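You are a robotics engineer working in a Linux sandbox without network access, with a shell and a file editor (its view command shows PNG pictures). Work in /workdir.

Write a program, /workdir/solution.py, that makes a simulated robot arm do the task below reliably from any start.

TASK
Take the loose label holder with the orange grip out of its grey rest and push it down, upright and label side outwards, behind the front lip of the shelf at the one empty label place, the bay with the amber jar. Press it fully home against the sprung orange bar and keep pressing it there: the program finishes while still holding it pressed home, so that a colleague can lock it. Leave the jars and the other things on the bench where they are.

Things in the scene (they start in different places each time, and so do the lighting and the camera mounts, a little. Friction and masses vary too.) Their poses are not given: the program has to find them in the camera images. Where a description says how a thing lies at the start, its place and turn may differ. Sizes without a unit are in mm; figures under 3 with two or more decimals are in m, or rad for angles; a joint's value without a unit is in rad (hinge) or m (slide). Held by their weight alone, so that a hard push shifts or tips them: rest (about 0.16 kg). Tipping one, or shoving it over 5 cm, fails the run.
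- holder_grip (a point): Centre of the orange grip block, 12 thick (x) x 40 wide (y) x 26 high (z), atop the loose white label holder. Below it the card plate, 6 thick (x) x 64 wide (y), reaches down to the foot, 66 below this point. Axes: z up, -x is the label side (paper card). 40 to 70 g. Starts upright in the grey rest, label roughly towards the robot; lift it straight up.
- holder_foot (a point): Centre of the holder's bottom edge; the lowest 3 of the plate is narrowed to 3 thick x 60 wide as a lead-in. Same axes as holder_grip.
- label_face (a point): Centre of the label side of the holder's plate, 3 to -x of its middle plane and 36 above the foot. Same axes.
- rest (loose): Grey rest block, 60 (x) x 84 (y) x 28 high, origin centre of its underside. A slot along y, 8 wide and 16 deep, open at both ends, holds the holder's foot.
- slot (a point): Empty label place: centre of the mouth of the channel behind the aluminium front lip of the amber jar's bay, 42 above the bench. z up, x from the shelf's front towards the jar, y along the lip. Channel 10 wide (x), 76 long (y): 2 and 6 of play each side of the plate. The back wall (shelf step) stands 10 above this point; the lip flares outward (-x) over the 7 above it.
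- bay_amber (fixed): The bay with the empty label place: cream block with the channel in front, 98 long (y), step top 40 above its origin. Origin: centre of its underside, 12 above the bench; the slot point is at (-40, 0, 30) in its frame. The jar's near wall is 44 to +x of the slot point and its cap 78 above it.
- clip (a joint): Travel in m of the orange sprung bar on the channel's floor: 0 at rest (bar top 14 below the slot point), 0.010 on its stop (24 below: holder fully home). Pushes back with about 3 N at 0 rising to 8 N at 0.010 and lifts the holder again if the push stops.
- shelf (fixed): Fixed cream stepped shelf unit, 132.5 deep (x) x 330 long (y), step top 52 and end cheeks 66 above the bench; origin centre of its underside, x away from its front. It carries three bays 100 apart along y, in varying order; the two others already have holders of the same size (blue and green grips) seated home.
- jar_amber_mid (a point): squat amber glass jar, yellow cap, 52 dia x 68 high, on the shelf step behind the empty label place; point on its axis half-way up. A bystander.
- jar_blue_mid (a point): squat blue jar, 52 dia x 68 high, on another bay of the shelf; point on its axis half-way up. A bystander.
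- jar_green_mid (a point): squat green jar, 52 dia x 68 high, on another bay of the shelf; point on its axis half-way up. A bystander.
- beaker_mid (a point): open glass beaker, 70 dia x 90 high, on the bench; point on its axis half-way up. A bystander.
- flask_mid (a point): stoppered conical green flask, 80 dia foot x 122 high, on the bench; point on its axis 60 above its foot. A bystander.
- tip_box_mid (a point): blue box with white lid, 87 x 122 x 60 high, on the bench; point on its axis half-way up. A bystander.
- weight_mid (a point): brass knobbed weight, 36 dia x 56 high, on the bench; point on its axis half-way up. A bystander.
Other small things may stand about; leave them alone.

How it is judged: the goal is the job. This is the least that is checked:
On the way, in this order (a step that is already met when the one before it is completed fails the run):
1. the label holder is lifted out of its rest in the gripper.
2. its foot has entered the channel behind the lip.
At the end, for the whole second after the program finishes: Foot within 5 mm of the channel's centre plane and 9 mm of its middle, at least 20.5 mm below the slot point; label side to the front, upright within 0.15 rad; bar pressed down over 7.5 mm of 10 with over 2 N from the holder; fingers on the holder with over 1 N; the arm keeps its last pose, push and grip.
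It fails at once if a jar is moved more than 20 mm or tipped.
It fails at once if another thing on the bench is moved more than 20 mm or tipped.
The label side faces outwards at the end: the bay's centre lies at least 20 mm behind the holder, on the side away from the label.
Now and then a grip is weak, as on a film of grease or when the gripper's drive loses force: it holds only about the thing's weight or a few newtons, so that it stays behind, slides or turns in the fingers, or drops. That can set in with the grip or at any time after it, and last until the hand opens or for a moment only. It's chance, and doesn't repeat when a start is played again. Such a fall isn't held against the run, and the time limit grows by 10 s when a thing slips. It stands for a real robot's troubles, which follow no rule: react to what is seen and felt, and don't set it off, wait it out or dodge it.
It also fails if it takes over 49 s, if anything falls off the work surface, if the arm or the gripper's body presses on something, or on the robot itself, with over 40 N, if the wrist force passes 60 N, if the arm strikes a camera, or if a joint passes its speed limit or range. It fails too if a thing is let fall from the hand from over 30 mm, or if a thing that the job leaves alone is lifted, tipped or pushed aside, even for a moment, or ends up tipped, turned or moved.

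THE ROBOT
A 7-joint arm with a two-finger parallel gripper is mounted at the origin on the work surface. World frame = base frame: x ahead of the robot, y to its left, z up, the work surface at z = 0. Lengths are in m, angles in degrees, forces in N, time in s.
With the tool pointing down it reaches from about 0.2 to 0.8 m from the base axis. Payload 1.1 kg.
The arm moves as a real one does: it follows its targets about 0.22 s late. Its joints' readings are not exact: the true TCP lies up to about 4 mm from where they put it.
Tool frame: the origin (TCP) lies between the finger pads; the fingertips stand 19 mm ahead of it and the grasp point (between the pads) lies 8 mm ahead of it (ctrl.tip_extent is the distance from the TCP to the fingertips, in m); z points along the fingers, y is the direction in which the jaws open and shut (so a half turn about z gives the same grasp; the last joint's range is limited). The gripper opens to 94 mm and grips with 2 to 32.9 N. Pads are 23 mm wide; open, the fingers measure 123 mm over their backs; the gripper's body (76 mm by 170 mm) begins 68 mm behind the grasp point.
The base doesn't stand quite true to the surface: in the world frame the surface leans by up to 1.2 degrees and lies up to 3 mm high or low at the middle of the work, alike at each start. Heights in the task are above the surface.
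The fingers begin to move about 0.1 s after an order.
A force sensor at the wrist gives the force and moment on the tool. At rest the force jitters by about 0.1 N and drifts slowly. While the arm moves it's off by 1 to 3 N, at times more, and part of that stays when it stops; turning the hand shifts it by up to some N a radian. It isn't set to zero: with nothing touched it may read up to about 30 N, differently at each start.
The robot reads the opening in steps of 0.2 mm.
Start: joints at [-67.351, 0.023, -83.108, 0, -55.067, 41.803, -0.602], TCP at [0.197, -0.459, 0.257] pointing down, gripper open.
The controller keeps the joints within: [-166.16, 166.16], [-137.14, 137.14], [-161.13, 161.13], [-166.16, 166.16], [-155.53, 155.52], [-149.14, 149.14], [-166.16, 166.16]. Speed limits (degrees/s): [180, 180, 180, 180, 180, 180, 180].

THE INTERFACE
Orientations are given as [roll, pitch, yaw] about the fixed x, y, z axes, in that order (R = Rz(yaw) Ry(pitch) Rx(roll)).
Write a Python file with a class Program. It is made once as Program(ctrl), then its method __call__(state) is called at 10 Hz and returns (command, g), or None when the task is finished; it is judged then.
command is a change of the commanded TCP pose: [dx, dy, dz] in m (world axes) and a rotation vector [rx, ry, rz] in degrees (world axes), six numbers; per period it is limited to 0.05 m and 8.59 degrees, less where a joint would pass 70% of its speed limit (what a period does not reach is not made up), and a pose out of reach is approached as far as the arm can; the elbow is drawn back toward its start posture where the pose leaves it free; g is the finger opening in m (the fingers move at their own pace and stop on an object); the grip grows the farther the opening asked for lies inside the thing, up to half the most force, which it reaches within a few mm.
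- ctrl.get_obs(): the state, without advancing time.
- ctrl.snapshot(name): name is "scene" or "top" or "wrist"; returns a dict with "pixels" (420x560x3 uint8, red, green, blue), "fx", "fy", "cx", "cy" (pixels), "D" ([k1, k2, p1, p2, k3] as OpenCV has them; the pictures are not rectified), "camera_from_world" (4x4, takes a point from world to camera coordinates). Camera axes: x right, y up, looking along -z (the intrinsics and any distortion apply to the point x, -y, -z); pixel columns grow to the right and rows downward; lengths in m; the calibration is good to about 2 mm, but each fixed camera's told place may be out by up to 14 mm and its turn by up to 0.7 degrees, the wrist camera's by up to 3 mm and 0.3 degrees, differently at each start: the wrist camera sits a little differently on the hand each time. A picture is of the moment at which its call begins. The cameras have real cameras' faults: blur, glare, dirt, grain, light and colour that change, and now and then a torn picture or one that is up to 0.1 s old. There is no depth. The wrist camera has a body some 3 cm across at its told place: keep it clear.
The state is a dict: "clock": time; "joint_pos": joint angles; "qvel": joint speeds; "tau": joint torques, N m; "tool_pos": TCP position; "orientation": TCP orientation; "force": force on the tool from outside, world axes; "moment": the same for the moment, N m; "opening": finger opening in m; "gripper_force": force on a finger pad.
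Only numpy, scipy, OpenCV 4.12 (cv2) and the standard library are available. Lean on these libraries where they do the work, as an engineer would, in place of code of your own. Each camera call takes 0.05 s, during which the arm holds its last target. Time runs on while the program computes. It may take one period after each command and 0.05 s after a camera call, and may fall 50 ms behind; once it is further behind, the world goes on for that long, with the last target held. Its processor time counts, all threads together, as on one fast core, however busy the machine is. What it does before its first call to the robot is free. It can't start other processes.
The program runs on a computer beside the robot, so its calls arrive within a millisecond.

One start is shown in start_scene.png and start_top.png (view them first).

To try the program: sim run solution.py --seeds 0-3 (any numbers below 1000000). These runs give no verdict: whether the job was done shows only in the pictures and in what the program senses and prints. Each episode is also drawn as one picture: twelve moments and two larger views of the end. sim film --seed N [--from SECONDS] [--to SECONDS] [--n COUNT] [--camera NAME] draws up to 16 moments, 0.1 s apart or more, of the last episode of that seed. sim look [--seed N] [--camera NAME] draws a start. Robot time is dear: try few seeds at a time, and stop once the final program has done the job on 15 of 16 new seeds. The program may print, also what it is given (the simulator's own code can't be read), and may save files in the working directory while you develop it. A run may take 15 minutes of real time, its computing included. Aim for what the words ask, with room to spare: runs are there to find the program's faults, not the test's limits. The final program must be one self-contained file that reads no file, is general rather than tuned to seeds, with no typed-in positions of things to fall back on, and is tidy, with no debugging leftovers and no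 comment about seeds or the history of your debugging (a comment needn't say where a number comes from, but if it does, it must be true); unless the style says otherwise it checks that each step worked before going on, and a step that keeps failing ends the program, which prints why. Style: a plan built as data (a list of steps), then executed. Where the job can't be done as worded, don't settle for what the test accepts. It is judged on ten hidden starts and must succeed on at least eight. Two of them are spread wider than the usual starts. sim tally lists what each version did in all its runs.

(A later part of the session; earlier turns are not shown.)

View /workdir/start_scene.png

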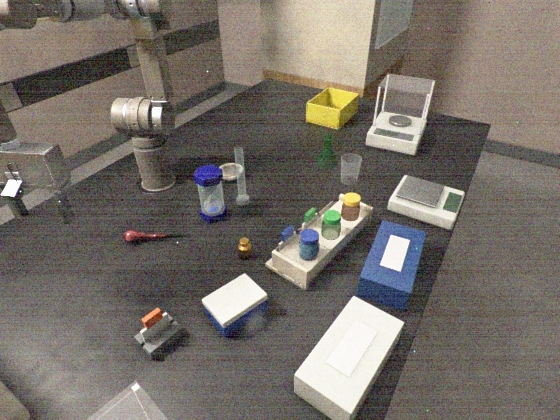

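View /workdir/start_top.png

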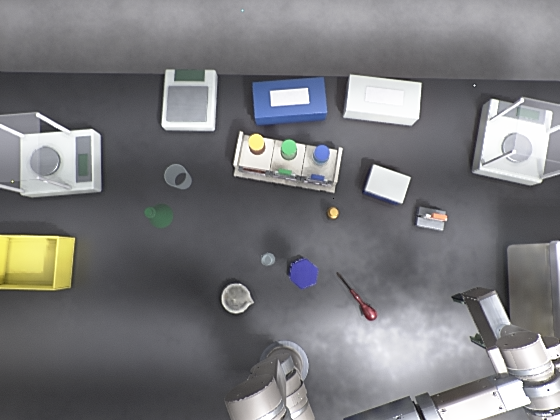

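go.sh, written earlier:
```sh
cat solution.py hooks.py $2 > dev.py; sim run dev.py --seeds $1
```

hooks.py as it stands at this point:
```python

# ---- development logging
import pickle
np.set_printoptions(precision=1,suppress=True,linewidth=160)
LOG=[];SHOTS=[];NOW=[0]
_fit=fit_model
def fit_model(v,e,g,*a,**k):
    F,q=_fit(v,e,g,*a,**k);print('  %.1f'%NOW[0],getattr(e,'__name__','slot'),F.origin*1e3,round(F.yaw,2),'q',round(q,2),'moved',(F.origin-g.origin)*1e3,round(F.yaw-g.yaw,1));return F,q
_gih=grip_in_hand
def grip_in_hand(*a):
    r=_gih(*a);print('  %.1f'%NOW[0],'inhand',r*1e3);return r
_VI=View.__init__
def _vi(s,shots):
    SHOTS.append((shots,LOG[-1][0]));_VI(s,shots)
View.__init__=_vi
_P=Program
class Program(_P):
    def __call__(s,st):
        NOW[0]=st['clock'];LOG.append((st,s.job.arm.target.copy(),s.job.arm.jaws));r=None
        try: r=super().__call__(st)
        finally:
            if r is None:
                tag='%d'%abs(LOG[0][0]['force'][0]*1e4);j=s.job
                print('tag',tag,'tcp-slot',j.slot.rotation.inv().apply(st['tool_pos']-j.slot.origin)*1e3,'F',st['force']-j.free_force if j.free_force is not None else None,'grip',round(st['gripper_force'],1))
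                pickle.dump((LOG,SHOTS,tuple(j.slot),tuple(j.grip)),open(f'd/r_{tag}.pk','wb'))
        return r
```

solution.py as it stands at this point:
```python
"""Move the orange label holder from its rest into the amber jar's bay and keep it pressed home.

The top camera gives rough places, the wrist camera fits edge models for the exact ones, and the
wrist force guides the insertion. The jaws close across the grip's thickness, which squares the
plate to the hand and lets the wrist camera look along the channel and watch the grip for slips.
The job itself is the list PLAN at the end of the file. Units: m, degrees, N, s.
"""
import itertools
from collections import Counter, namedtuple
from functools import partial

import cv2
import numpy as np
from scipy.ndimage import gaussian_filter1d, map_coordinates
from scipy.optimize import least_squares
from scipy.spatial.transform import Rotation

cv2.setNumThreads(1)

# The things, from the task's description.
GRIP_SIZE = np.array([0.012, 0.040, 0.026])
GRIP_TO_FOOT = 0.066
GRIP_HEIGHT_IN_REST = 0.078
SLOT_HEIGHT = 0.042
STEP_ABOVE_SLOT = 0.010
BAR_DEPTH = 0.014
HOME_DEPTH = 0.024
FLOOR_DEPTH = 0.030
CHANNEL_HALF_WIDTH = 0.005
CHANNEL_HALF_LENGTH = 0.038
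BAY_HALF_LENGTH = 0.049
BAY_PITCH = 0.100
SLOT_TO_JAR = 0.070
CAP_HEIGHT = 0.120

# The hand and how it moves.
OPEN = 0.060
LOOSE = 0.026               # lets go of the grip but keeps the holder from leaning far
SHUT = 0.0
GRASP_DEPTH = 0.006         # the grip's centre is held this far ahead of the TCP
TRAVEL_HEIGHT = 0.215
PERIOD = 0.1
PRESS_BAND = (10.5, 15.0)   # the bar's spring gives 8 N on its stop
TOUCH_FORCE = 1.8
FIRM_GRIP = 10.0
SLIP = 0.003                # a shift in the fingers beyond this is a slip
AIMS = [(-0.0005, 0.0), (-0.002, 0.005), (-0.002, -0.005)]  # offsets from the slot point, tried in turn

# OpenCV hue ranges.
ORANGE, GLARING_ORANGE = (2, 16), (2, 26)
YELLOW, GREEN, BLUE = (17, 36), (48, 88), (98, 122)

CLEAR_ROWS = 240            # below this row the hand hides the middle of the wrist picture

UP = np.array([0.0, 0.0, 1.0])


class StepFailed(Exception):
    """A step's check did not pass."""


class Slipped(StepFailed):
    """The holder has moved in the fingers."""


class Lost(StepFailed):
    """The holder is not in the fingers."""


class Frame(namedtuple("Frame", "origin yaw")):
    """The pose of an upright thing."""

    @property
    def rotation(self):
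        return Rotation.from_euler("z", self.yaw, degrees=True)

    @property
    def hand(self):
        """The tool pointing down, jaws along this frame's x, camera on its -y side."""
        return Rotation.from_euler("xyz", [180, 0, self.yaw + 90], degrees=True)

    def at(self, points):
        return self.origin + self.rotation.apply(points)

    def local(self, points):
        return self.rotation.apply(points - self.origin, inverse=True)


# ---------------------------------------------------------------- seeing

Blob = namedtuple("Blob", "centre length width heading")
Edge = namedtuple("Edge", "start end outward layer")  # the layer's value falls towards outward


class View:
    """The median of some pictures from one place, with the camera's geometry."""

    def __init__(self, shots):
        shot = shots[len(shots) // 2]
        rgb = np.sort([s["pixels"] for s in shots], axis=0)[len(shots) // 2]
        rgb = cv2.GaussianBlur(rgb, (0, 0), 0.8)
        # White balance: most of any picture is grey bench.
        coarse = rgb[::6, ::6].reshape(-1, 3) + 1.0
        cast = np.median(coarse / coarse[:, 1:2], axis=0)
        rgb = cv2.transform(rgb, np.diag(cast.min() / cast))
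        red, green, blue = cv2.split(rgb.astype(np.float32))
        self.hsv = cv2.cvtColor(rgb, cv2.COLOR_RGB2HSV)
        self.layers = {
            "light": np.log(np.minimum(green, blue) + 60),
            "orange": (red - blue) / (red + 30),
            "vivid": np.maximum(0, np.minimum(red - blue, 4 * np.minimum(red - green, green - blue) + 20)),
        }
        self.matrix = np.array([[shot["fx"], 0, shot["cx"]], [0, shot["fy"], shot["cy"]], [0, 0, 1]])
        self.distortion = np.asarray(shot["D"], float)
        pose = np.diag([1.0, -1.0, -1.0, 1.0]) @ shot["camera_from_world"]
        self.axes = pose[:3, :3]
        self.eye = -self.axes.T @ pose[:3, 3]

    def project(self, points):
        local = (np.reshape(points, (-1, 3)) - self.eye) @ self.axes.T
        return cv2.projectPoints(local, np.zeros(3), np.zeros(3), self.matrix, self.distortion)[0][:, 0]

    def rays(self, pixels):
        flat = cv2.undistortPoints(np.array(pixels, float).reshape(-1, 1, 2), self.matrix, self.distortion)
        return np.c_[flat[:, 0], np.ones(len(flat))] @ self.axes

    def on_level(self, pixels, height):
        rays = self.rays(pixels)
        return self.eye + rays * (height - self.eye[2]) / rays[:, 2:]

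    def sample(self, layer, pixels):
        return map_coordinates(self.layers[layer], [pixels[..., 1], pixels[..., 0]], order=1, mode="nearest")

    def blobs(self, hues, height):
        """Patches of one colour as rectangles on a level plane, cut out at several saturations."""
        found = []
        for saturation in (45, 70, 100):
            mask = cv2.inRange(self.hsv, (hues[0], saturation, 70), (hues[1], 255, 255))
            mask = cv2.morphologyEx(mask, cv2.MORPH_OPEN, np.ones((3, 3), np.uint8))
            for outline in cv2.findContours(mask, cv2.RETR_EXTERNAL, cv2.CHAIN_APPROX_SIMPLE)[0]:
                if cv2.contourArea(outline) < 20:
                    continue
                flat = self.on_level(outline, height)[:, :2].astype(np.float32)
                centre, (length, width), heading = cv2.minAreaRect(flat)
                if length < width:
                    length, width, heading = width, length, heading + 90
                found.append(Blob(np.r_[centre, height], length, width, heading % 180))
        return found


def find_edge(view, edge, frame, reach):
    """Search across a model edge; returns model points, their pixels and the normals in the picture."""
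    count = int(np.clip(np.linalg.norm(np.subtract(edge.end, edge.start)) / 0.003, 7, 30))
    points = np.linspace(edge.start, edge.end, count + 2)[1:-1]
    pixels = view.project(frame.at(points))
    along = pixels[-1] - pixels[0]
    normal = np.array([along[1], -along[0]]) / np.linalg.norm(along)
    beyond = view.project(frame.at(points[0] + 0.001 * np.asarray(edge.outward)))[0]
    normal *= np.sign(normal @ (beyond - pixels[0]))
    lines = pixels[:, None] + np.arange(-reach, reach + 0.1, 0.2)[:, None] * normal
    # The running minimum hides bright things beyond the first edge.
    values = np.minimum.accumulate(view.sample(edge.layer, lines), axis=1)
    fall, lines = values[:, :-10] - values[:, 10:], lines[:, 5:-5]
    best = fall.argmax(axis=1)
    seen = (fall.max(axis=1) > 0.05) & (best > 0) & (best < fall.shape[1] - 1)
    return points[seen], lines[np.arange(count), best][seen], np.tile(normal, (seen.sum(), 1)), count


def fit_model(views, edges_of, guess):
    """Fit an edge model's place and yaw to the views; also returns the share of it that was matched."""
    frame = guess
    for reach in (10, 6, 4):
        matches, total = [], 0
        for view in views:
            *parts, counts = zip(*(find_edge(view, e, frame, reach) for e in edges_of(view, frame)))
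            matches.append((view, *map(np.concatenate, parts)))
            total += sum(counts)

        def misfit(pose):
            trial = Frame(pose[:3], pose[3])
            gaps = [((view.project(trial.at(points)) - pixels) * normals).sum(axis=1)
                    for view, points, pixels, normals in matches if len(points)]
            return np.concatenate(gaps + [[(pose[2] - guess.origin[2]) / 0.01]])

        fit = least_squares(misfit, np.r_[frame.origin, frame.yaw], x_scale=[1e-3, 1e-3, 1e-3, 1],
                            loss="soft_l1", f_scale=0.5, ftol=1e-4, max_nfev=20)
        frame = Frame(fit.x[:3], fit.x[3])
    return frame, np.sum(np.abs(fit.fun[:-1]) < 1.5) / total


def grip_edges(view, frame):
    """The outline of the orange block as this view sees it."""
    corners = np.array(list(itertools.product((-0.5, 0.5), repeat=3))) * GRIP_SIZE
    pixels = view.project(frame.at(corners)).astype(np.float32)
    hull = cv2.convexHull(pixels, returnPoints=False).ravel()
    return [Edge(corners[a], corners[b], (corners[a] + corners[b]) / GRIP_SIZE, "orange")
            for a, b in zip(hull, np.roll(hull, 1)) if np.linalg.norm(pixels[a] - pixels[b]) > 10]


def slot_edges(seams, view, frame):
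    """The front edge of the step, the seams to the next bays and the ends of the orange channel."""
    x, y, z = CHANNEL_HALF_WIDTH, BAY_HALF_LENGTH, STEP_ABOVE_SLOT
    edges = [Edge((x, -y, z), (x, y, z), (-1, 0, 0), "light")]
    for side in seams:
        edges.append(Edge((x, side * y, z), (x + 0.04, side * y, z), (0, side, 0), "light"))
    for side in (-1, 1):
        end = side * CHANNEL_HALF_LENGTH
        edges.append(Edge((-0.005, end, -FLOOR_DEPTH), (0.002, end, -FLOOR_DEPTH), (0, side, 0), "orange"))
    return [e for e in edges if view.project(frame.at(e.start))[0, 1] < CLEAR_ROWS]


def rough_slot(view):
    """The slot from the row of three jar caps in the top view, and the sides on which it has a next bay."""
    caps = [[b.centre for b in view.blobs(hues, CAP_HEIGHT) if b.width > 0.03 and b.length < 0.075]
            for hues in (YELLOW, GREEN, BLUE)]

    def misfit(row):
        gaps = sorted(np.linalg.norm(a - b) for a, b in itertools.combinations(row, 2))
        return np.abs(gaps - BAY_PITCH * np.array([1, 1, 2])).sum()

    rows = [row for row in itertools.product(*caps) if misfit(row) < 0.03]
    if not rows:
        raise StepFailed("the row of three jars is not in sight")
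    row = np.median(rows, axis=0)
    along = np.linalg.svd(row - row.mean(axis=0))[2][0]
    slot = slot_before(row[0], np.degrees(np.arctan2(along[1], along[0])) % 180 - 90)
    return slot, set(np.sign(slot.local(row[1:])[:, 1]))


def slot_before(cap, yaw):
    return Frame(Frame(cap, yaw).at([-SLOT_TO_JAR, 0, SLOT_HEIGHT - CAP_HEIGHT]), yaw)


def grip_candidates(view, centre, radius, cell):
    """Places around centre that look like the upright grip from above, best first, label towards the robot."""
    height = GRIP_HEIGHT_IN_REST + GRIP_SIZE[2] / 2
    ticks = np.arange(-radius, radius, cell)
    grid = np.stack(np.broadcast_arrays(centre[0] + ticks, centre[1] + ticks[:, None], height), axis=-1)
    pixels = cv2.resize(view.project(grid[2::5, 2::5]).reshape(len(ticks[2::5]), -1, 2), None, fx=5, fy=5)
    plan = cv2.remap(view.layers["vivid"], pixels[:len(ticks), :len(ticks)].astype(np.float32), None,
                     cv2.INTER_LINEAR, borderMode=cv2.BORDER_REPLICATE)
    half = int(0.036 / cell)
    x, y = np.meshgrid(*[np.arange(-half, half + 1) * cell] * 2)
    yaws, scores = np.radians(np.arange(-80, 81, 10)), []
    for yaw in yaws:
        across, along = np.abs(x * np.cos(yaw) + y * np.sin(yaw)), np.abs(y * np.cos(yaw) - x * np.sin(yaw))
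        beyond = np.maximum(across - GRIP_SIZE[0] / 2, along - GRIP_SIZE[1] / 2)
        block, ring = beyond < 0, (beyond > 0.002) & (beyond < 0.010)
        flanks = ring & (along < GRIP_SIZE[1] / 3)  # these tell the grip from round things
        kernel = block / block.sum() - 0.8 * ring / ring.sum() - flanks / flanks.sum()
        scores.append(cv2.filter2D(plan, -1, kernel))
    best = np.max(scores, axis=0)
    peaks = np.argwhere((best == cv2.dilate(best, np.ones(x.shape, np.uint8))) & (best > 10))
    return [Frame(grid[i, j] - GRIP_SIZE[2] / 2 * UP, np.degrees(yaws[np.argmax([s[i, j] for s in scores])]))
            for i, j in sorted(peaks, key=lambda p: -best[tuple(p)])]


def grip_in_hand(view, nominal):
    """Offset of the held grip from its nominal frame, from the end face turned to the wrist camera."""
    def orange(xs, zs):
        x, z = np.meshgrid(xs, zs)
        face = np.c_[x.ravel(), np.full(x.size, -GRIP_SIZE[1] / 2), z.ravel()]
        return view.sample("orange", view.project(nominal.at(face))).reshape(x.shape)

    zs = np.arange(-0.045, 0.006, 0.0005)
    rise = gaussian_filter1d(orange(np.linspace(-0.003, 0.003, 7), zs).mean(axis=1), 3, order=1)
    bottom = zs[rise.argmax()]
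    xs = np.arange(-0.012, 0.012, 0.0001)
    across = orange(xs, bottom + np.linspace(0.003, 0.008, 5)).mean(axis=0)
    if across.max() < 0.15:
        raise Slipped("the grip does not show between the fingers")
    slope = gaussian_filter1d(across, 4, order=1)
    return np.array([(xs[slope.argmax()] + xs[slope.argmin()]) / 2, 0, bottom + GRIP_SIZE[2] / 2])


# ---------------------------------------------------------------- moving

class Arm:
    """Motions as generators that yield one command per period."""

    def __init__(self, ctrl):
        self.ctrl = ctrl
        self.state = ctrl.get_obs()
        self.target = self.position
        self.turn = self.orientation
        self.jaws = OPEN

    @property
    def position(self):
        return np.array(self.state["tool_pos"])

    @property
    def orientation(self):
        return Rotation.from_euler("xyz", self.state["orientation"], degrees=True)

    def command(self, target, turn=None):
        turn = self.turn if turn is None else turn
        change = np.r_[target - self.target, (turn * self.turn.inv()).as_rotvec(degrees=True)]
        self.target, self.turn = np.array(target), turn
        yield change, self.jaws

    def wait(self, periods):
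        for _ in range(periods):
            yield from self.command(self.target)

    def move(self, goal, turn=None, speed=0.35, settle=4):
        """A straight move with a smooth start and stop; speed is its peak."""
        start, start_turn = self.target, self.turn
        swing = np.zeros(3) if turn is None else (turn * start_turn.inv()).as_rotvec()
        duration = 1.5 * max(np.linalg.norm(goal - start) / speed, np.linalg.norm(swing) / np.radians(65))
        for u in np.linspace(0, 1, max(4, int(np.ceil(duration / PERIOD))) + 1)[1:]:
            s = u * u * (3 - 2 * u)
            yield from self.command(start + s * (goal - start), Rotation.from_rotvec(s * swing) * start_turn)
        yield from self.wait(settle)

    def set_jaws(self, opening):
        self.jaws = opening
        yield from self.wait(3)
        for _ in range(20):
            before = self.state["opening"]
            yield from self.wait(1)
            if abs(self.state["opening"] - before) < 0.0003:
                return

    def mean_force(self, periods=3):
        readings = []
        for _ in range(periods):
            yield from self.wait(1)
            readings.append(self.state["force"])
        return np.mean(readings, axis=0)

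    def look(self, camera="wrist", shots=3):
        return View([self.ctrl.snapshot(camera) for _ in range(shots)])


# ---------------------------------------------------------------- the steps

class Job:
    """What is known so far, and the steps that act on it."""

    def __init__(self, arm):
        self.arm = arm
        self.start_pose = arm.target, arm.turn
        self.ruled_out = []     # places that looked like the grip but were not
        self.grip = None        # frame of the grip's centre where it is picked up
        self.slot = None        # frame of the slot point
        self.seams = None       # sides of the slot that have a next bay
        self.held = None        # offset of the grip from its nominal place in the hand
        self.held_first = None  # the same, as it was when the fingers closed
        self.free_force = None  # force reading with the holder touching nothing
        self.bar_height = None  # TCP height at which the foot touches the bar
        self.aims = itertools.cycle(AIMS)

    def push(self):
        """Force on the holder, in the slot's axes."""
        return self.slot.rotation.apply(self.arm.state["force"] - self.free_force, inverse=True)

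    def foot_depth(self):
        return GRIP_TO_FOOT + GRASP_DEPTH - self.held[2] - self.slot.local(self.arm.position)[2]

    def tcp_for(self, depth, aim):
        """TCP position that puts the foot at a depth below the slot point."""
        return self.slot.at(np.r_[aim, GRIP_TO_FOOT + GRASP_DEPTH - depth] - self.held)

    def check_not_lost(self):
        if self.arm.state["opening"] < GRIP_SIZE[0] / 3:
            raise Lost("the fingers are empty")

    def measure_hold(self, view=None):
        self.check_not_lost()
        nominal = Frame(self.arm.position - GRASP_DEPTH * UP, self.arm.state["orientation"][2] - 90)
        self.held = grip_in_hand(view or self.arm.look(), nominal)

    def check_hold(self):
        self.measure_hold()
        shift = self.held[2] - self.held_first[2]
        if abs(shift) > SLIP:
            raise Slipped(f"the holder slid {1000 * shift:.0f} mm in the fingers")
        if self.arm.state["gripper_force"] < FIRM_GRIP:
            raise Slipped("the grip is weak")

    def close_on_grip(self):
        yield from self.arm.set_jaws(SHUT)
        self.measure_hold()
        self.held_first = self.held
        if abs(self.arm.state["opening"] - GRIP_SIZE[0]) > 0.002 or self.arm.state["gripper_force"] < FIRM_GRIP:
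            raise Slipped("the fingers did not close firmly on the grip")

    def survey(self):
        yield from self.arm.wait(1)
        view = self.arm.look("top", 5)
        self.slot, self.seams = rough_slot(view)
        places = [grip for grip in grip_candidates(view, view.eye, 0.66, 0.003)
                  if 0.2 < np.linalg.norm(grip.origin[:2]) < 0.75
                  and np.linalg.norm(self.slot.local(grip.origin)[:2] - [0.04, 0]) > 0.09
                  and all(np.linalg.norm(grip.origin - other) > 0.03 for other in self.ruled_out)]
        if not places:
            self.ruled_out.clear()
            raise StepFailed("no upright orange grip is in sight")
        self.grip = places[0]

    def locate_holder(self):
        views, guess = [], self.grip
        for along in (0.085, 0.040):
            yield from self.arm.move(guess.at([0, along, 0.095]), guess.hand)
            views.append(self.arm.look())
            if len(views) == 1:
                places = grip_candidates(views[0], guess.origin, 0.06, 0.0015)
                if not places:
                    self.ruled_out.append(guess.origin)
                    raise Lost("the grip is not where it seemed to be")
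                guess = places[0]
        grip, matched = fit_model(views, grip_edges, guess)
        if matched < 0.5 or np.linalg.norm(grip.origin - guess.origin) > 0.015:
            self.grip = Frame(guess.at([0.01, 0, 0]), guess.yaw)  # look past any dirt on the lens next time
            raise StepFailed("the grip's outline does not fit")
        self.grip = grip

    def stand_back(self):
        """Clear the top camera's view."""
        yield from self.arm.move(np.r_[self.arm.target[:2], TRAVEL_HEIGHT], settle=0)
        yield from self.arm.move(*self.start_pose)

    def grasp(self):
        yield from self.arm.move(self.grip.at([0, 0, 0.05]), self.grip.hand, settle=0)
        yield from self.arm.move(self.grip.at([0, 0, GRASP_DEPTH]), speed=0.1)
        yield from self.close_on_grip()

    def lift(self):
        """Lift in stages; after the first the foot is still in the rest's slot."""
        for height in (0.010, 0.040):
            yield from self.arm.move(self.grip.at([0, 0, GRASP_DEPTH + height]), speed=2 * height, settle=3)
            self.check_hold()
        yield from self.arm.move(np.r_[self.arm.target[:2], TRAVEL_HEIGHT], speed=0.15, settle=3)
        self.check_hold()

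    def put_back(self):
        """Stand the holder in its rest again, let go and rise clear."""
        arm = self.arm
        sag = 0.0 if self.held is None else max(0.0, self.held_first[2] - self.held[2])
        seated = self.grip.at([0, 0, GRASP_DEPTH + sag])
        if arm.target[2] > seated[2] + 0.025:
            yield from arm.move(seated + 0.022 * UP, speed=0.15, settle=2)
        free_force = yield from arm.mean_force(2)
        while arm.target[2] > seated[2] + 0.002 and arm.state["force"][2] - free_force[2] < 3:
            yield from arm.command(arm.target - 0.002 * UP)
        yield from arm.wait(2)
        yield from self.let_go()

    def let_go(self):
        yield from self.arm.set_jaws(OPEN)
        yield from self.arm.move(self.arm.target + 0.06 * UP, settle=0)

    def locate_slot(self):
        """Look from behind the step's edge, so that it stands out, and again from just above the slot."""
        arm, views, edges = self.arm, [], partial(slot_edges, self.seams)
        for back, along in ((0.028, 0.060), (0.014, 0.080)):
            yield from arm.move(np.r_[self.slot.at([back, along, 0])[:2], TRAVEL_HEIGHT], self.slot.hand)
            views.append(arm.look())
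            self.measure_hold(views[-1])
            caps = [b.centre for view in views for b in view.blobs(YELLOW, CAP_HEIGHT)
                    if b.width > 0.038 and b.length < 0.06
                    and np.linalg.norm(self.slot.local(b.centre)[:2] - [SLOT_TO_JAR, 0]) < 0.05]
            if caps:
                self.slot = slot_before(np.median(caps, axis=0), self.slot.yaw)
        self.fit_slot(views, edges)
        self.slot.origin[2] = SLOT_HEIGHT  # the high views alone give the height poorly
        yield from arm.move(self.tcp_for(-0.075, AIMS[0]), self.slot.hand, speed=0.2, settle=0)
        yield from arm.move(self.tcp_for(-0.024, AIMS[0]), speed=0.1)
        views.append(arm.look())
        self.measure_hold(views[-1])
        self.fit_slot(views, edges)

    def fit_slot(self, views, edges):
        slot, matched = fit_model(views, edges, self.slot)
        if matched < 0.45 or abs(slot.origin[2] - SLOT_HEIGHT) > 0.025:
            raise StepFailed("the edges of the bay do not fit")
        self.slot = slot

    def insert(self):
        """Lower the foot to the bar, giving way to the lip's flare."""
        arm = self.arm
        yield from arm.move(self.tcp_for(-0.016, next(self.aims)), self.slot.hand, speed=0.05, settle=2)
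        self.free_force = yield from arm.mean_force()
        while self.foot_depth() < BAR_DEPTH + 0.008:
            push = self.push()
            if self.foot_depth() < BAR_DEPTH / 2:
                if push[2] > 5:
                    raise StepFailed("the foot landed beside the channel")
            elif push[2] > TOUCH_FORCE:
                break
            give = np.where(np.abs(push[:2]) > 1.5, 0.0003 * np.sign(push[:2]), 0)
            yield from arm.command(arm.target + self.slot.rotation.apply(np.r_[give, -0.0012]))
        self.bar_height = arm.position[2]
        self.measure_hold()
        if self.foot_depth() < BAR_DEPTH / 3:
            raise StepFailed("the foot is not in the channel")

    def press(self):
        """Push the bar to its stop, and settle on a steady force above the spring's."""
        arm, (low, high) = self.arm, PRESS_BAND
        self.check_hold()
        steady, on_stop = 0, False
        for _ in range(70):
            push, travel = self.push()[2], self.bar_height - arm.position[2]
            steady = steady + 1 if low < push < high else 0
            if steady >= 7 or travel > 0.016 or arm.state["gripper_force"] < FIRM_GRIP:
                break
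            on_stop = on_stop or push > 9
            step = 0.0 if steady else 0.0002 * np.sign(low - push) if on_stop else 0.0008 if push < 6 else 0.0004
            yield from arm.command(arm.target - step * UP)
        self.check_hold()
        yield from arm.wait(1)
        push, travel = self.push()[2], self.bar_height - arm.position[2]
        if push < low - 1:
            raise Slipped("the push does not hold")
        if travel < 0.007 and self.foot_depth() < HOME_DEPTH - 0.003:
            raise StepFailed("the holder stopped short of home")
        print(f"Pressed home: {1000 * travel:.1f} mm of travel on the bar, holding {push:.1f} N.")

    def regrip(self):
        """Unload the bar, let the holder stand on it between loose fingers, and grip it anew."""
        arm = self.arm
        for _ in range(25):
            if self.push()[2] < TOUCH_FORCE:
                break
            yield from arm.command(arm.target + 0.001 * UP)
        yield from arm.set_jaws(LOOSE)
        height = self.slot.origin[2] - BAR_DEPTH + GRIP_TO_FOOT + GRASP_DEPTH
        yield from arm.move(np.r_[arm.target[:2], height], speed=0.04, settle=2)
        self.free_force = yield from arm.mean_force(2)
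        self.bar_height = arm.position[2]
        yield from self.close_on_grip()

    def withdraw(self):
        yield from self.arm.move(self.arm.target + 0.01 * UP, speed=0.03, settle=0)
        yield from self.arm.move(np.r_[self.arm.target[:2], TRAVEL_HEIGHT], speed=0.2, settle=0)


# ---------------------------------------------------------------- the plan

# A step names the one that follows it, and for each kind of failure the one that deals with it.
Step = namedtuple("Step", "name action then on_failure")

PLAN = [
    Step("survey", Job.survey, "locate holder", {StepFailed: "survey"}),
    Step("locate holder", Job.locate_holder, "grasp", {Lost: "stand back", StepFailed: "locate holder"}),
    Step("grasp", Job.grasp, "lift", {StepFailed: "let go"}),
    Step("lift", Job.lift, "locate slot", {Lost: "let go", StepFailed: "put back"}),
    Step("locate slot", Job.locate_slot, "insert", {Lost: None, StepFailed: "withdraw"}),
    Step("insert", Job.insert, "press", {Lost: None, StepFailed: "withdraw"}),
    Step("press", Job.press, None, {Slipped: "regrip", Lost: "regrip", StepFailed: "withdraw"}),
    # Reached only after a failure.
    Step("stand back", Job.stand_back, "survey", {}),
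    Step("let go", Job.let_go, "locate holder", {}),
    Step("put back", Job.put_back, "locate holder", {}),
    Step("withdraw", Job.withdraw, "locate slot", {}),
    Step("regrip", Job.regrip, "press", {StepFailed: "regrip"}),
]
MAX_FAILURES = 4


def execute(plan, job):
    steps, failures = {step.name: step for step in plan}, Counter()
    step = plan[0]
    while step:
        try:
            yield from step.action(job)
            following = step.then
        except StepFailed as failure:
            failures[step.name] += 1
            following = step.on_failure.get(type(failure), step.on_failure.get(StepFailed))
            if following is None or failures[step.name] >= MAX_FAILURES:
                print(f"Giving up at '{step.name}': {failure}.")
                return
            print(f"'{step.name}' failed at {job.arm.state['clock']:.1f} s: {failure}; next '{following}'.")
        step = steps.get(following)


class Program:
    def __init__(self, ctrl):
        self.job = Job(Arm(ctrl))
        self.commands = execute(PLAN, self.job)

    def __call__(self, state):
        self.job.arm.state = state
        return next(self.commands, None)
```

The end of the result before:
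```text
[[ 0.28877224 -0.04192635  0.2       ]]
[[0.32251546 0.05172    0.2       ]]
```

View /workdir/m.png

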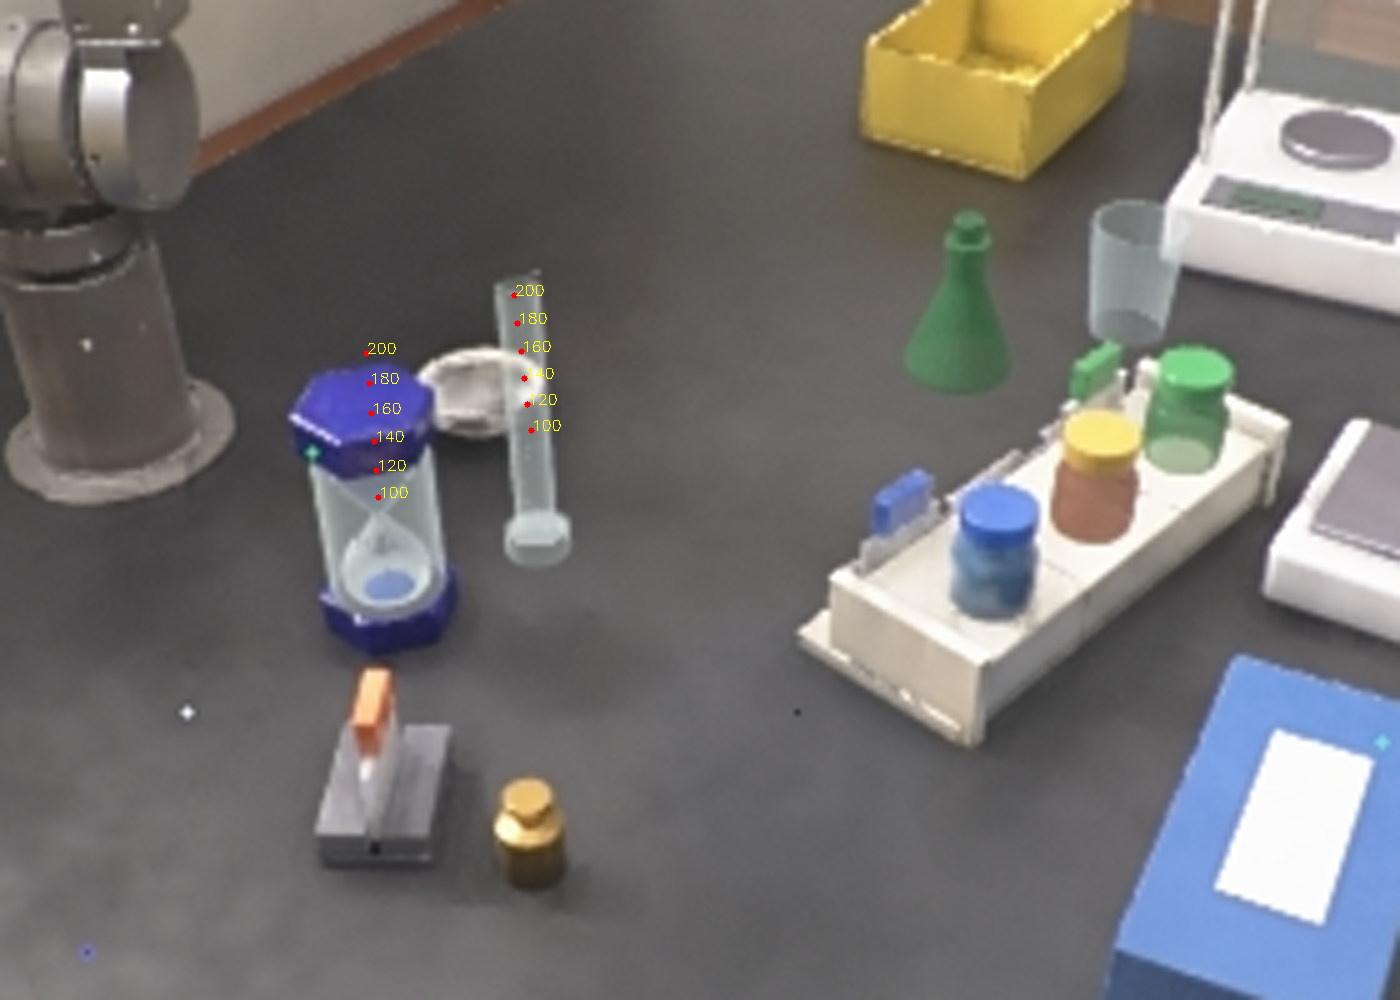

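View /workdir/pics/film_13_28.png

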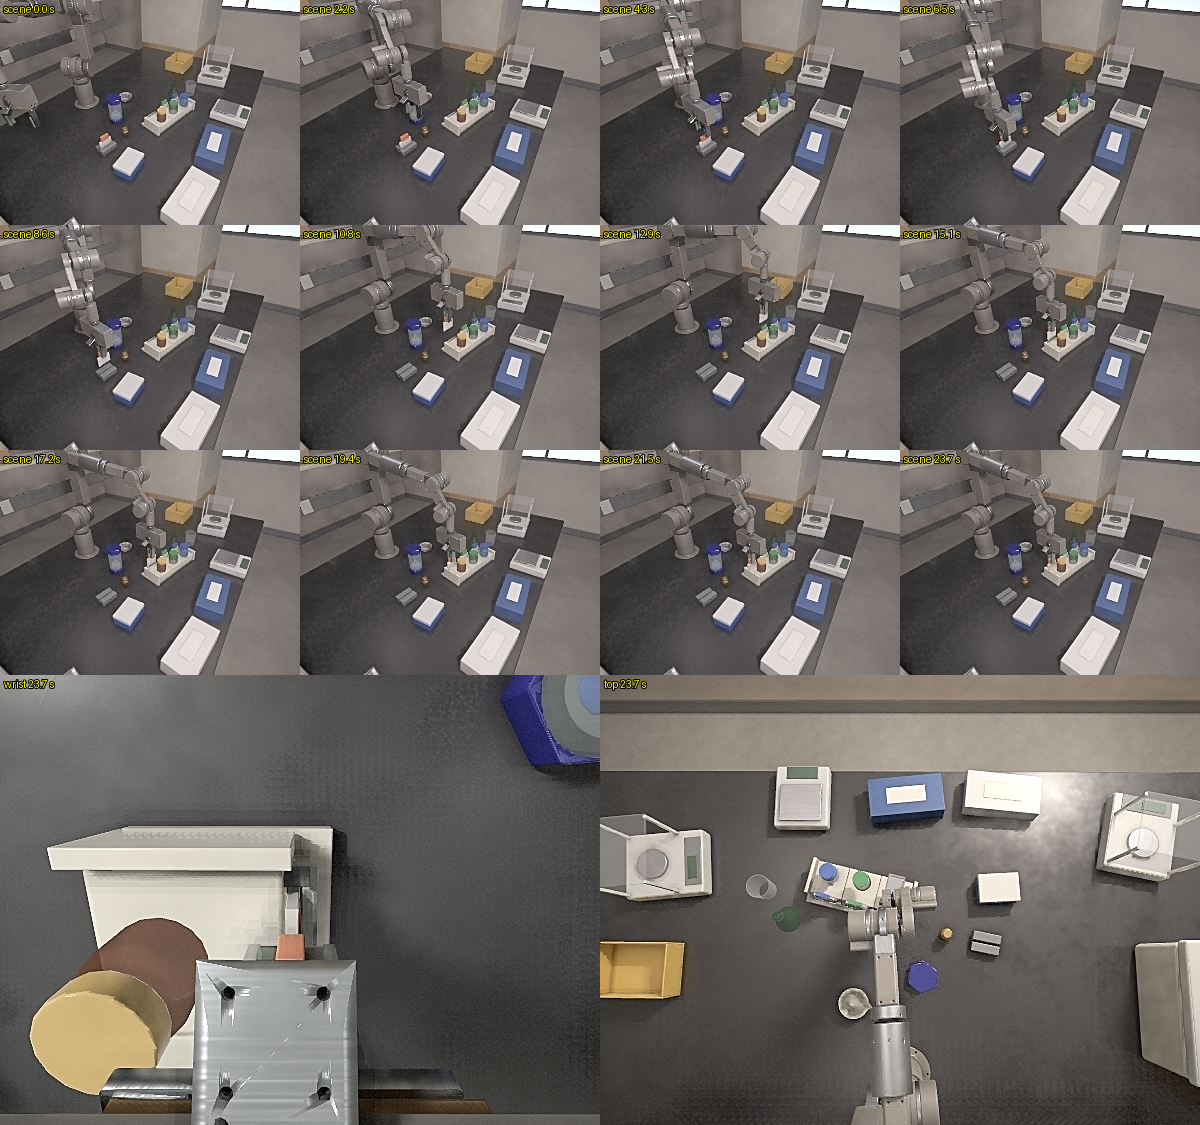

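```bash
cd /workdir; python3 - <<'E'
s=open('solution.py').read()
def rep(a,b):
    global s
    assert s.count(a)==1,(a,s.count(a)); s=s.replace(a,b)
def between(a,b,new):
    global s
    i=s.index(a);j=s.index(b,i);s=s[:i]+new+s[j:]
rep("TRAVEL_HEIGHT = 0.215\n","TRAVEL_HEIGHT = 0.310       # the holder's foot clears tall glassware\nLOOK_HEIGHT = 0.210\n")
rep("LOOSE = 0.026","LOOSE = 0.034")
rep("ORANGE, GLARING_ORANGE = (2, 16), (2, 26)\n","")
rep("(17, 36)","(15, 36)")
rep("CLEAR_ROWS = 240            # below this row the hand hides the middle of the wrist picture\n\n","")
rep("[e for e in edges if view.project(frame.at(e.start))[0, 1] < CLEAR_ROWS]","edges")
rep("[[(pose[2] - guess.origin[2]) / 0.01]]","[[(pose[2] - guess.origin[2]) / 0.005]]")
between('def grip_in_hand','# ---------------------------------------------------------------- moving','''def grip_in_hand(view, nominal):
    """Offset of the held grip from its nominal frame, from the end face turned to the wrist camera."""
    def orange(xs, zs):
        x, z = np.meshgrid(xs, zs)
        face = np.c_[x.ravel(), np.full(x.size, -GRIP_SIZE[1] / 2), z.ravel()]
        return view.sample("orange", view.project(nominal.at(face))).reshape(x.shape).clip(0)

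    zs = np.arange(-0.045, 0.010, 0.0005)
    down = orange(np.linspace(-0.002, 0.002, 7), zs).mean(axis=1)
    # Follow the orange down from the fingers, so that orange things beyond the plate do not count.
    start = np.flatnonzero(down >= 0.7 * down[zs > -0.030].max())[-1]
    down[:start + 1] = np.minimum.accumulate(down[start::-1])[::-1]
    bottom = zs[gaussian_filter1d(down, 3, order=1).argmax()]
    xs = np.arange(-0.012, 0.012, 0.0001)
    across = orange(xs, bottom + np.linspace(0.003, 0.012, 7)).mean(axis=0)
    if across.max() < 0.12:
        raise Slipped("the grip does not show between the fingers")
    slope, width = gaussian_filter1d(across, 6, order=1), round(GRIP_SIZE[0] / 0.0001)
    side = xs[np.argmax(slope[:-width] - slope[width:])]
    return np.array([side + GRIP_SIZE[0] / 2, 0, bottom + GRIP_SIZE[2] / 2])


''')
rep('''        self.jaws = OPEN
''','''        self.jaws = OPEN
        view = self.look(shots=1)
        self.tcp_in_camera = view.axes @ (self.position - view.eye)
''')
rep('''        return View([self.ctrl.snapshot(camera) for _ in range(shots)])
''','''        return View([self.ctrl.snapshot(camera) for _ in range(shots)])

    def nominal_grip(self, view):
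        """Where a well held grip would be at the moment of a wrist view."""
        tcp = view.eye + self.tcp_in_camera @ view.axes
        return Frame(tcp - GRASP_DEPTH * UP, self.state["orientation"][2] - 90)

    def rise(self, height, speed=0.2, settle=0):
        yield from self.move(np.r_[self.target[:2], height], speed=speed, settle=settle)
''')
between('    def measure_hold','    def check_hold','''    def measure_hold(self, view=None):
        """Update how far the holder has slid; across the jaws it cannot move."""
        self.check_not_lost()
        view = view or self.arm.look()
        seen = grip_in_hand(view, self.arm.nominal_grip(view))
        self.held = seen if self.held is None else np.r_[self.held[:2], seen[2]]

''')
rep('''        for along in (0.085, 0.040):
            yield from self.arm.move(guess.at([0, along, 0.095]), guess.hand)''','''        for along, height in ((0.075, LOOK_HEIGHT), (0.030, 0.150)):
            yield from self.arm.move(np.r_[guess.at([0, along, 0])[:2], height], guess.hand)''')
rep("yield from self.arm.move(np.r_[self.arm.target[:2], TRAVEL_HEIGHT], settle=0)","yield from self.arm.rise(TRAVEL_HEIGHT)")
rep('''        yield from self.arm.move(self.grip.at([0, 0, 0.05])''','''        self.held = None
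        yield from self.arm.move(self.grip.at([0, 0, 0.05])''')
between('    def lift(','    def let_go','''    def lift(self):
        """Lift in stages; after the first the foot is still in the rest's slot."""
        for height in (0.010, 0.040):
            yield from self.arm.move(self.grip.at([0, 0, GRASP_DEPTH + height]), speed=2 * height, settle=3)
            self.check_hold()

    def carry(self):
        yield from self.arm.rise(TRAVEL_HEIGHT)
        self.check_not_lost()
        yield from self.arm.move(np.r_[self.slot.at([0.03, 0.045, 0])[:2], TRAVEL_HEIGHT], self.slot.hand)

    def put_back(self):
        """Stand the holder in its rest again, feeling for the rest's slot."""
        arm = self.arm
        seated = GRASP_DEPTH + max(0.0, self.held_first[2] - self.held[2])
        free_force = yield from arm.mean_force(2)
        for shift in (0.002, -0.002, 0.0):
            while arm.state["force"][2] - free_force[2] < 3 and self.grip.local(arm.target)[2] > seated + 0.001:
                yield from arm.command(arm.target - 0.002 * UP)
            if self.grip.local(arm.position)[2] < seated + 0.010:
                yield from arm.wait(2)
                return
            yield from arm.move(self.grip.at([shift, 0, seated + 0.026]), speed=0.04)
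        raise StepFailed("the foot does not find the rest's slot")

''')
between('    def locate_slot','    def press','''    def locate_slot(self):
        """Look twice from behind the step's edge, so that it stands out against the channel."""
        views = [self.arm.look()]
        guess = slot_from_cap(views, self.slot)
        yield from self.arm.move(np.r_[guess.at([0.014, 0.075, 0])[:2], LOOK_HEIGHT], guess.hand, speed=0.15)
        views.append(self.arm.look())
        self.measure_hold(views[-1])
        guess = slot_from_cap(views, guess)
        slot, matched = fit_model(views, partial(slot_edges, self.seams), guess)
        if matched < 0.45 or np.linalg.norm(guess.local(slot.origin)[:2]) > 0.012:
            raise StepFailed("the edges of the bay do not fit")
        slot.origin[2] = np.clip(slot.origin[2], SLOT_HEIGHT - 0.003, SLOT_HEIGHT + 0.003)  # touch refines it
        self.slot = slot

    def insert(self):
        """Lower the foot to the bar, giving way to the lip's flare."""
        arm, aim = self.arm, next(self.aims)
        yield from arm.move(self.tcp_for(-0.070, aim), self.slot.hand, speed=0.2, settle=0)
        yield from arm.move(self.tcp_for(-0.020, aim), speed=0.1, settle=3)
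        self.measure_hold()
        self.free_force = yield from arm.mean_force()
        touching = False
        while not touching and self.foot_depth() < HOME_DEPTH:
            self.check_not_lost()
            push = self.push()
            if push[2] > 4:
                raise StepFailed("the foot landed beside the channel")
            give = np.where(np.abs(push[:2]) > 1.5, 0.0003 * np.sign(push[:2]), 0)
            yield from arm.command(arm.target + self.slot.rotation.apply(np.r_[give, -0.0014]))
            touching = self.foot_depth() > ENTERED and self.push()[2] > TOUCH_FORCE
        self.bar_height = arm.position[2]
        self.measure_hold()
        if self.foot_depth() < ENTERED:
            raise StepFailed("the foot is not in the channel")
        if touching:
            self.slot.origin[2] += BAR_DEPTH - self.foot_depth()

''')
rep("TOUCH_FORCE = 1.8\n","TOUCH_FORCE = 1.8\nENTERED = 0.004             # a foot this far below the slot point is in the channel\n")
rep('''            if steady >= 7 or travel > 0.016 or arm.state["gripper_force"] < FIRM_GRIP:
''','''            giving = travel > 0.015 or (on_stop and push < 6) or arm.state["gripper_force"] < FIRM_GRIP
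            if steady >= 7 or giving:
''')
between('    def withdraw','# ---------------------------------------------------------------- the plan','''    def retake(self):
        """Straddle a holder that has dropped into the channel, where it may lean either way."""
        arm = self.arm
        yield from arm.set_jaws(LOOSE)
        yield from arm.rise(0.165)
        yield from arm.move(np.r_[self.slot.at([0, 0.07, 0])[:2], 0.165])
        standing = GRIP_TO_FOOT - BAR_DEPTH
        places = [self.slot.local(grip.origin)
                  for grip in grip_candidates(arm.look(), self.slot.at([0, 0, standing]), 0.06, 0.0015)
                  if abs(grip.yaw - self.slot.yaw) < 15]
        if not places or abs(places[0][0]) > 0.032 or abs(places[0][1]) > 0.012:
            raise Lost("the holder has fallen outside the channel")
        across, along = min(places[0][0], 0.010), np.clip(places[0][1], -0.006, 0.006)  # fingers clear of the jar
        yield from arm.move(self.slot.at([across, along, standing + 0.05]), settle=0)
        yield from arm.move(self.slot.at([across, along, standing + 0.04]), settle=2)
        self.free_force = yield from arm.mean_force(2)
        while self.slot.local(arm.target)[2] > standing + GRASP_DEPTH + 0.004:
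            if self.push()[2] > 2.5:
                raise StepFailed("a finger landed on the holder")
            yield from arm.command(arm.target - 0.003 * UP)
        yield from arm.move(np.r_[self.slot.at([-self.held[0], along, 0])[:2], arm.target[2]], speed=0.04, settle=2)

    def withdraw(self):
        yield from self.arm.rise(self.arm.target[2] + 0.01, speed=0.03)


''')
between('PLAN = [','MAX_FAILURES','''PLAN = [
    Step("survey", Job.survey, "locate holder", {StepFailed: "survey"}),
    Step("locate holder", Job.locate_holder, "grasp", {Lost: "stand back", StepFailed: "locate holder"}),
    Step("grasp", Job.grasp, "lift", {StepFailed: "let go"}),
    Step("lift", Job.lift, "carry", {Lost: "let go", StepFailed: "put back"}),
    Step("carry", Job.carry, "locate slot", {Lost: "let go"}),
    Step("locate slot", Job.locate_slot, "insert", {Lost: None, StepFailed: "carry"}),
    Step("insert", Job.insert, "press", {Lost: "retake", StepFailed: "withdraw"}),
    Step("press", Job.press, None, {Slipped: "regrip", Lost: "retake", StepFailed: "withdraw"}),
    # Reached only after a failure.
    Step("stand back", Job.stand_back, "survey", {}),
    Step("put back", Job.put_back, "let go", {StepFailed: "carry"}),
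    Step("let go", Job.let_go, "locate holder", {}),
    Step("withdraw", Job.withdraw, "carry", {}),
    Step("retake", Job.retake, "regrip", {Lost: None, StepFailed: "retake"}),
    Step("regrip", Job.regrip, "press", {Lost: "retake", StepFailed: "regrip"}),
]
''')
rep('''def grip_candidates(''','''def slot_from_cap(views, rough):
    """A better guess at the slot from the yellow cap in wrist views; the rough one if no cap shows."""
    caps = [b.centre for view in views for b in view.blobs(YELLOW, CAP_HEIGHT)
            if b.width > 0.038 and b.length < 0.06
            and np.linalg.norm(rough.local(b.centre)[:2] - [SLOT_TO_JAR, 0]) < 0.05]
    return slot_before(np.median(caps, axis=0), rough.yaw) if caps else rough


def grip_candidates(''')
rep("    height = GRIP_HEIGHT_IN_REST + GRIP_SIZE[2] / 2\n","    height = centre[2] + GRIP_SIZE[2] / 2\n")
rep("grip_candidates(view, view.eye, 0.66, 0.003)","grip_candidates(view, np.r_[view.eye[:2], GRIP_HEIGHT_IN_REST], 0.66, 0.003)")
open('solution.py','w').write(s)
E
cat > a5.py <<'E'
from solution import *
import pickle,glob
np.set_printoptions(precision=1,suppress=True,linewidth=200)
for f in glob.glob('d/r_*.pk'):
    L,S,*_=pickle.load(open(f,'rb'));V=[(View(s),st) for s,st in S[3:]];v,st=V[0];c=v.axes@(st['tool_pos']-v.eye)
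    R=np.array([grip_in_hand(v,Frame(v.eye+c@v.axes-.006*UP,st['orientation'][2]-90)) for v,st in V])*1e3
    print(f,R[:,0],R[:,2])
E
python3 a5.py
```

```text
d/r_2960.pk [-0.4 -0.5 -0.5 -0.6 -0.7 -0.5 -0.7 -0.6 -0.6 -0.7] [-0.5 -0.5 -0.5 -0.5 -1.  -1.  -0.5 -1.  -1.  -1. ]
d/r_34620.pk [-0.7 -0.7 -0.6 -0.6 -0.6 -0.1 -0.8 -0.9 -0.9 -1. ] [-2.  -2.  -2.  -2.  -2.5 -2.5 -2.  -2.5 -2.5 -2.5]
d/r_10693.pk [-1.1 -1.2 -1.  -1.  -1.  -1.2 -1.2] [-2.  -2.  -2.  -2.  -2.  -1.5 -2. ]
d/r_10687.pk [-0.5 -0.6 -0.6 -0.5 -0.1 -0.1 -3.2 -0.7 -0.7 -0.7] [0. 0. 0. 0. 0. 0. 0. 0. 0. 0.]
d/r_27799.pk [-0.9 -1.  -1.  -1.  -1.  -0.6 -1.2 -1.  -1.  -1. ] [2.5 2.5 3.  2.5 3.  2.5 2.5 3.  3.  2.5]
d/r_19923.pk [-0.  -0.1 -0.1 -0.2  0.1  0.1 -0.1 -0.1 -0.  -0.1 -0.1 -0.2] [ 0.  -2.5 -2.5 -2.5 -2.5 -2.5 -2.5 -3.  -3.  -3.5 -3.5 -3.5]
d/r_50315.pk [-2.4 -2.4 -2.5 -2.5 -2.6 -2.8 -2.7 -2.6 -2.6 -2.6] [-2.  -2.  -1.5 -2.  -2.  -1.5 -1.5 -1.5 -1.5 -1.5]
d/r_71308.pk [0.5 0.5 0.8 0.7 0.4 0.6 0.5 0.5 0.5 0.4] [-1.  -1.  -1.  -1.  -1.5 -1.5 -1.5 -1.5 -1.  -1. ]
d/r_43752.pk [0.9 0.9 1.  1.  1.  1.  1.1 1.1 1.  1.1] [1.  1.  1.  1.  1.  0.5 1.  1.  1.  1. ]
```

```bash
cd /workdir; python3 - <<'E'
s=open('solution.py').read()
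s=s.replace('''        across, along = min(places[0][0], 0.010), np.clip(places[0][1], -0.006, 0.006)  # fingers clear of the jar
''','''        across = min(places[0][0], 0.009) - self.held[0]  # the far finger stays clear of the jar
        along = np.clip(places[0][1], -0.006, 0.006)
''').replace("TOUCH_FORCE = 1.8","TOUCH_FORCE = 2.2")
open('solution.py','w').write(s)
h=open('hooks.py').read()
h=h.replace("print('  %.1f'%NOW[0],'inhand',r*1e3)","IH.append(round(float(r[2])*1e3,1))").replace("LOG=[];","IH=[];LOG=[];")
h=h.replace("                pickle.dump","                print('inhand',IH,'weak at',[round(a['clock'],1) for a,_,g in LOG if g==0 and .004<a['opening']<.0125 and a['gripper_force']<10])\n                pickle.dump")
open('hooks.py','w').write(h)
E
sed -i 's/--seeds $1/--seeds $1 | grep -v -e printed: -e drawn/' go.sh; sh go.sh 100-107
```

```text
seed 100: stopped at 0.05 s: the program stopped with an error, or used up its computing time (0.05 s)
  peaks (forces smoothed over 0.04 s; joint_speed as a share of its limit): {'wrist_N': 0.01, 'joint_speed': 0.0}
    Traceback (most recent call last):
      File "/workdir/dev.py", line 627, in __init__
        self.job = Job(Arm(ctrl))
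                       ~~~^^^^^^
      File "/workdir/dev.py", line 298, in __init__
        view = self.look(shots=1)
      File "/workdir/dev.py", line 346, in look
        return View([self.ctrl.snapshot(camera) for _ in range(shots)])
      File "/workdir/dev.py", line 646, in _vi
        SHOTS.append((shots,LOG[-1][0]));_VI(s,shots)
                            ~~~^^^^
    IndexError: list index out of range
seed 101: stopped at 0.05 s: the program stopped with an error, or used up its computing time (0.05 s)
  peaks (forces smoothed over 0.04 s; joint_speed as a share of its limit): {'wrist_N': 0.01, 'joint_speed': 0.0}
    Traceback (most recent call last):
      File "/workdir/dev.py", line 627, in __init__
        self.job = Job(Arm(ctrl))
                       ~~~^^^^^^
      File "/workdir/dev.py", line 298, in __init__
        view = self.look(shots=1)
      File "/workdir/dev.py", line 346, in look
        return View([self.ctrl.snapshot(camera) for _ in range(shots)])
      File "/workdir/dev.py", line 646, in _vi
        SHOTS.append((shots,LOG[-1][0]));_VI(s,shots)
                            ~~~^^^^
    IndexError: list index out of range
seed 102: stopped at 0.05 s: the program stopped with an error, or used up its computing time (0.05 s)
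  peaks (forces smoothed over 0.04 s; joint_speed as a share of its limit): {'wrist_N': 0.01, 'joint_speed': 0.0}
    Traceback (most recent call last):
      File "/workdir/dev.py", line 627, in __init__
        self.job = Job(Arm(ctrl))
                       ~~~^^^^^^
      File "/workdir/dev.py", line 298, in __init__
        view = self.look(shots=1)
      File "/workdir/dev.py", line 346, in look
        return View([self.ctrl.snapshot(camera) for _ in range(shots)])
      File "/workdir/dev.py", line 646, in _vi
        SHOTS.append((shots,LOG[-1][0]));_VI(s,shots)
                            ~~~^^^^
    IndexError: list index out of range
seed 103: stopped at 0.05 s: the program stopped with an error, or used up its computing time (0.05 s)
  peaks (forces smoothed over 0.04 s; joint_speed as a share of its limit): {'wrist_N': 0.01, 'joint_speed': 0.0}
    Traceback (most recent call last):
      File "/workdir/dev.py", line 627, in __init__
        self.job = Job(Arm(ctrl))
                       ~~~^^^^^^
      File "/workdir/dev.py", line 298, in __init__
        view = self.look(shots=1)
      File "/workdir/dev.py", line 346, in look
        return View([self.ctrl.snapshot(camera) for _ in range(shots)])
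      File "/workdir/dev.py", line 646, in _vi
        SHOTS.append((shots,LOG[-1][0]));_VI(s,shots)
                            ~~~^^^^
    IndexError: list index out of range
seed 104: stopped at 0.05 s: the program stopped with an error, or used up its computing time (0.05 s)
  peaks (forces smoothed over 0.04 s; joint_speed as a share of its limit): {'wrist_N': 0.01, 'joint_speed': 0.0}
    Traceback (most recent call last):
      File "/workdir/dev.py", line 627, in __init__
        self.job = Job(Arm(ctrl))
                       ~~~^^^^^^
      File "/workdir/dev.py", line 298, in __init__
        view = self.look(shots=1)
      File "/workdir/dev.py", line 346, in look
        return View([self.ctrl.snapshot(camera) for _ in range(shots)])
      File "/workdir/dev.py", line 646, in _vi
        SHOTS.append((shots,LOG[-1][0]));_VI(s,shots)
                            ~~~^^^^
    IndexError: list index out of range
seed 105: stopped at 0.05 s: the program stopped with an error, or used up its computing time (0.05 s)
  peaks (forces smoothed over 0.04 s; joint_speed as a share of its limit): {'wrist_N': 0.01, 'joint_speed': 0.0}
    Traceback (most recent call last):
      File "/workdir/dev.py", line 627, in __init__
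        self.job = Job(Arm(ctrl))
                       ~~~^^^^^^
      File "/workdir/dev.py", line 298, in __init__
        view = self.look(shots=1)
      File "/workdir/dev.py", line 346, in look
        return View([self.ctrl.snapshot(camera) for _ in range(shots)])
      File "/workdir/dev.py", line 646, in _vi
        SHOTS.append((shots,LOG[-1][0]));_VI(s,shots)
                            ~~~^^^^
    IndexError: list index out of range
seed 106: stopped at 0.05 s: the program stopped with an error, or used up its computing time (0.05 s)
  peaks (forces smoothed over 0.04 s; joint_speed as a share of its limit): {'wrist_N': 0.01, 'joint_speed': 0.0}
    Traceback (most recent call last):
      File "/workdir/dev.py", line 627, in __init__
        self.job = Job(Arm(ctrl))
                       ~~~^^^^^^
      File "/workdir/dev.py", line 298, in __init__
        view = self.look(shots=1)
      File "/workdir/dev.py", line 346, in look
        return View([self.ctrl.snapshot(camera) for _ in range(shots)])
      File "/workdir/dev.py", line 646, in _vi
        SHOTS.append((shots,LOG[-1][0]));_VI(s,shots)
                            ~~~^^^^
    IndexError: list index out of range
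seed 107: stopped at 0.05 s: the program stopped with an error, or used up its computing time (0.05 s)
  peaks (forces smoothed over 0.04 s; joint_speed as a share of its limit): {'wrist_N': 0.01, 'joint_speed': 0.0}
    Traceback (most recent call last):
      File "/workdir/dev.py", line 627, in __init__
        self.job = Job(Arm(ctrl))
                       ~~~^^^^^^
      File "/workdir/dev.py", line 298, in __init__
        view = self.look(shots=1)
      File "/workdir/dev.py", line 346, in look
        return View([self.ctrl.snapshot(camera) for _ in range(shots)])
      File "/workdir/dev.py", line 646, in _vi
        SHOTS.append((shots,LOG[-1][0]));_VI(s,shots)
                            ~~~^^^^
    IndexError: list index out of range
8 run
```

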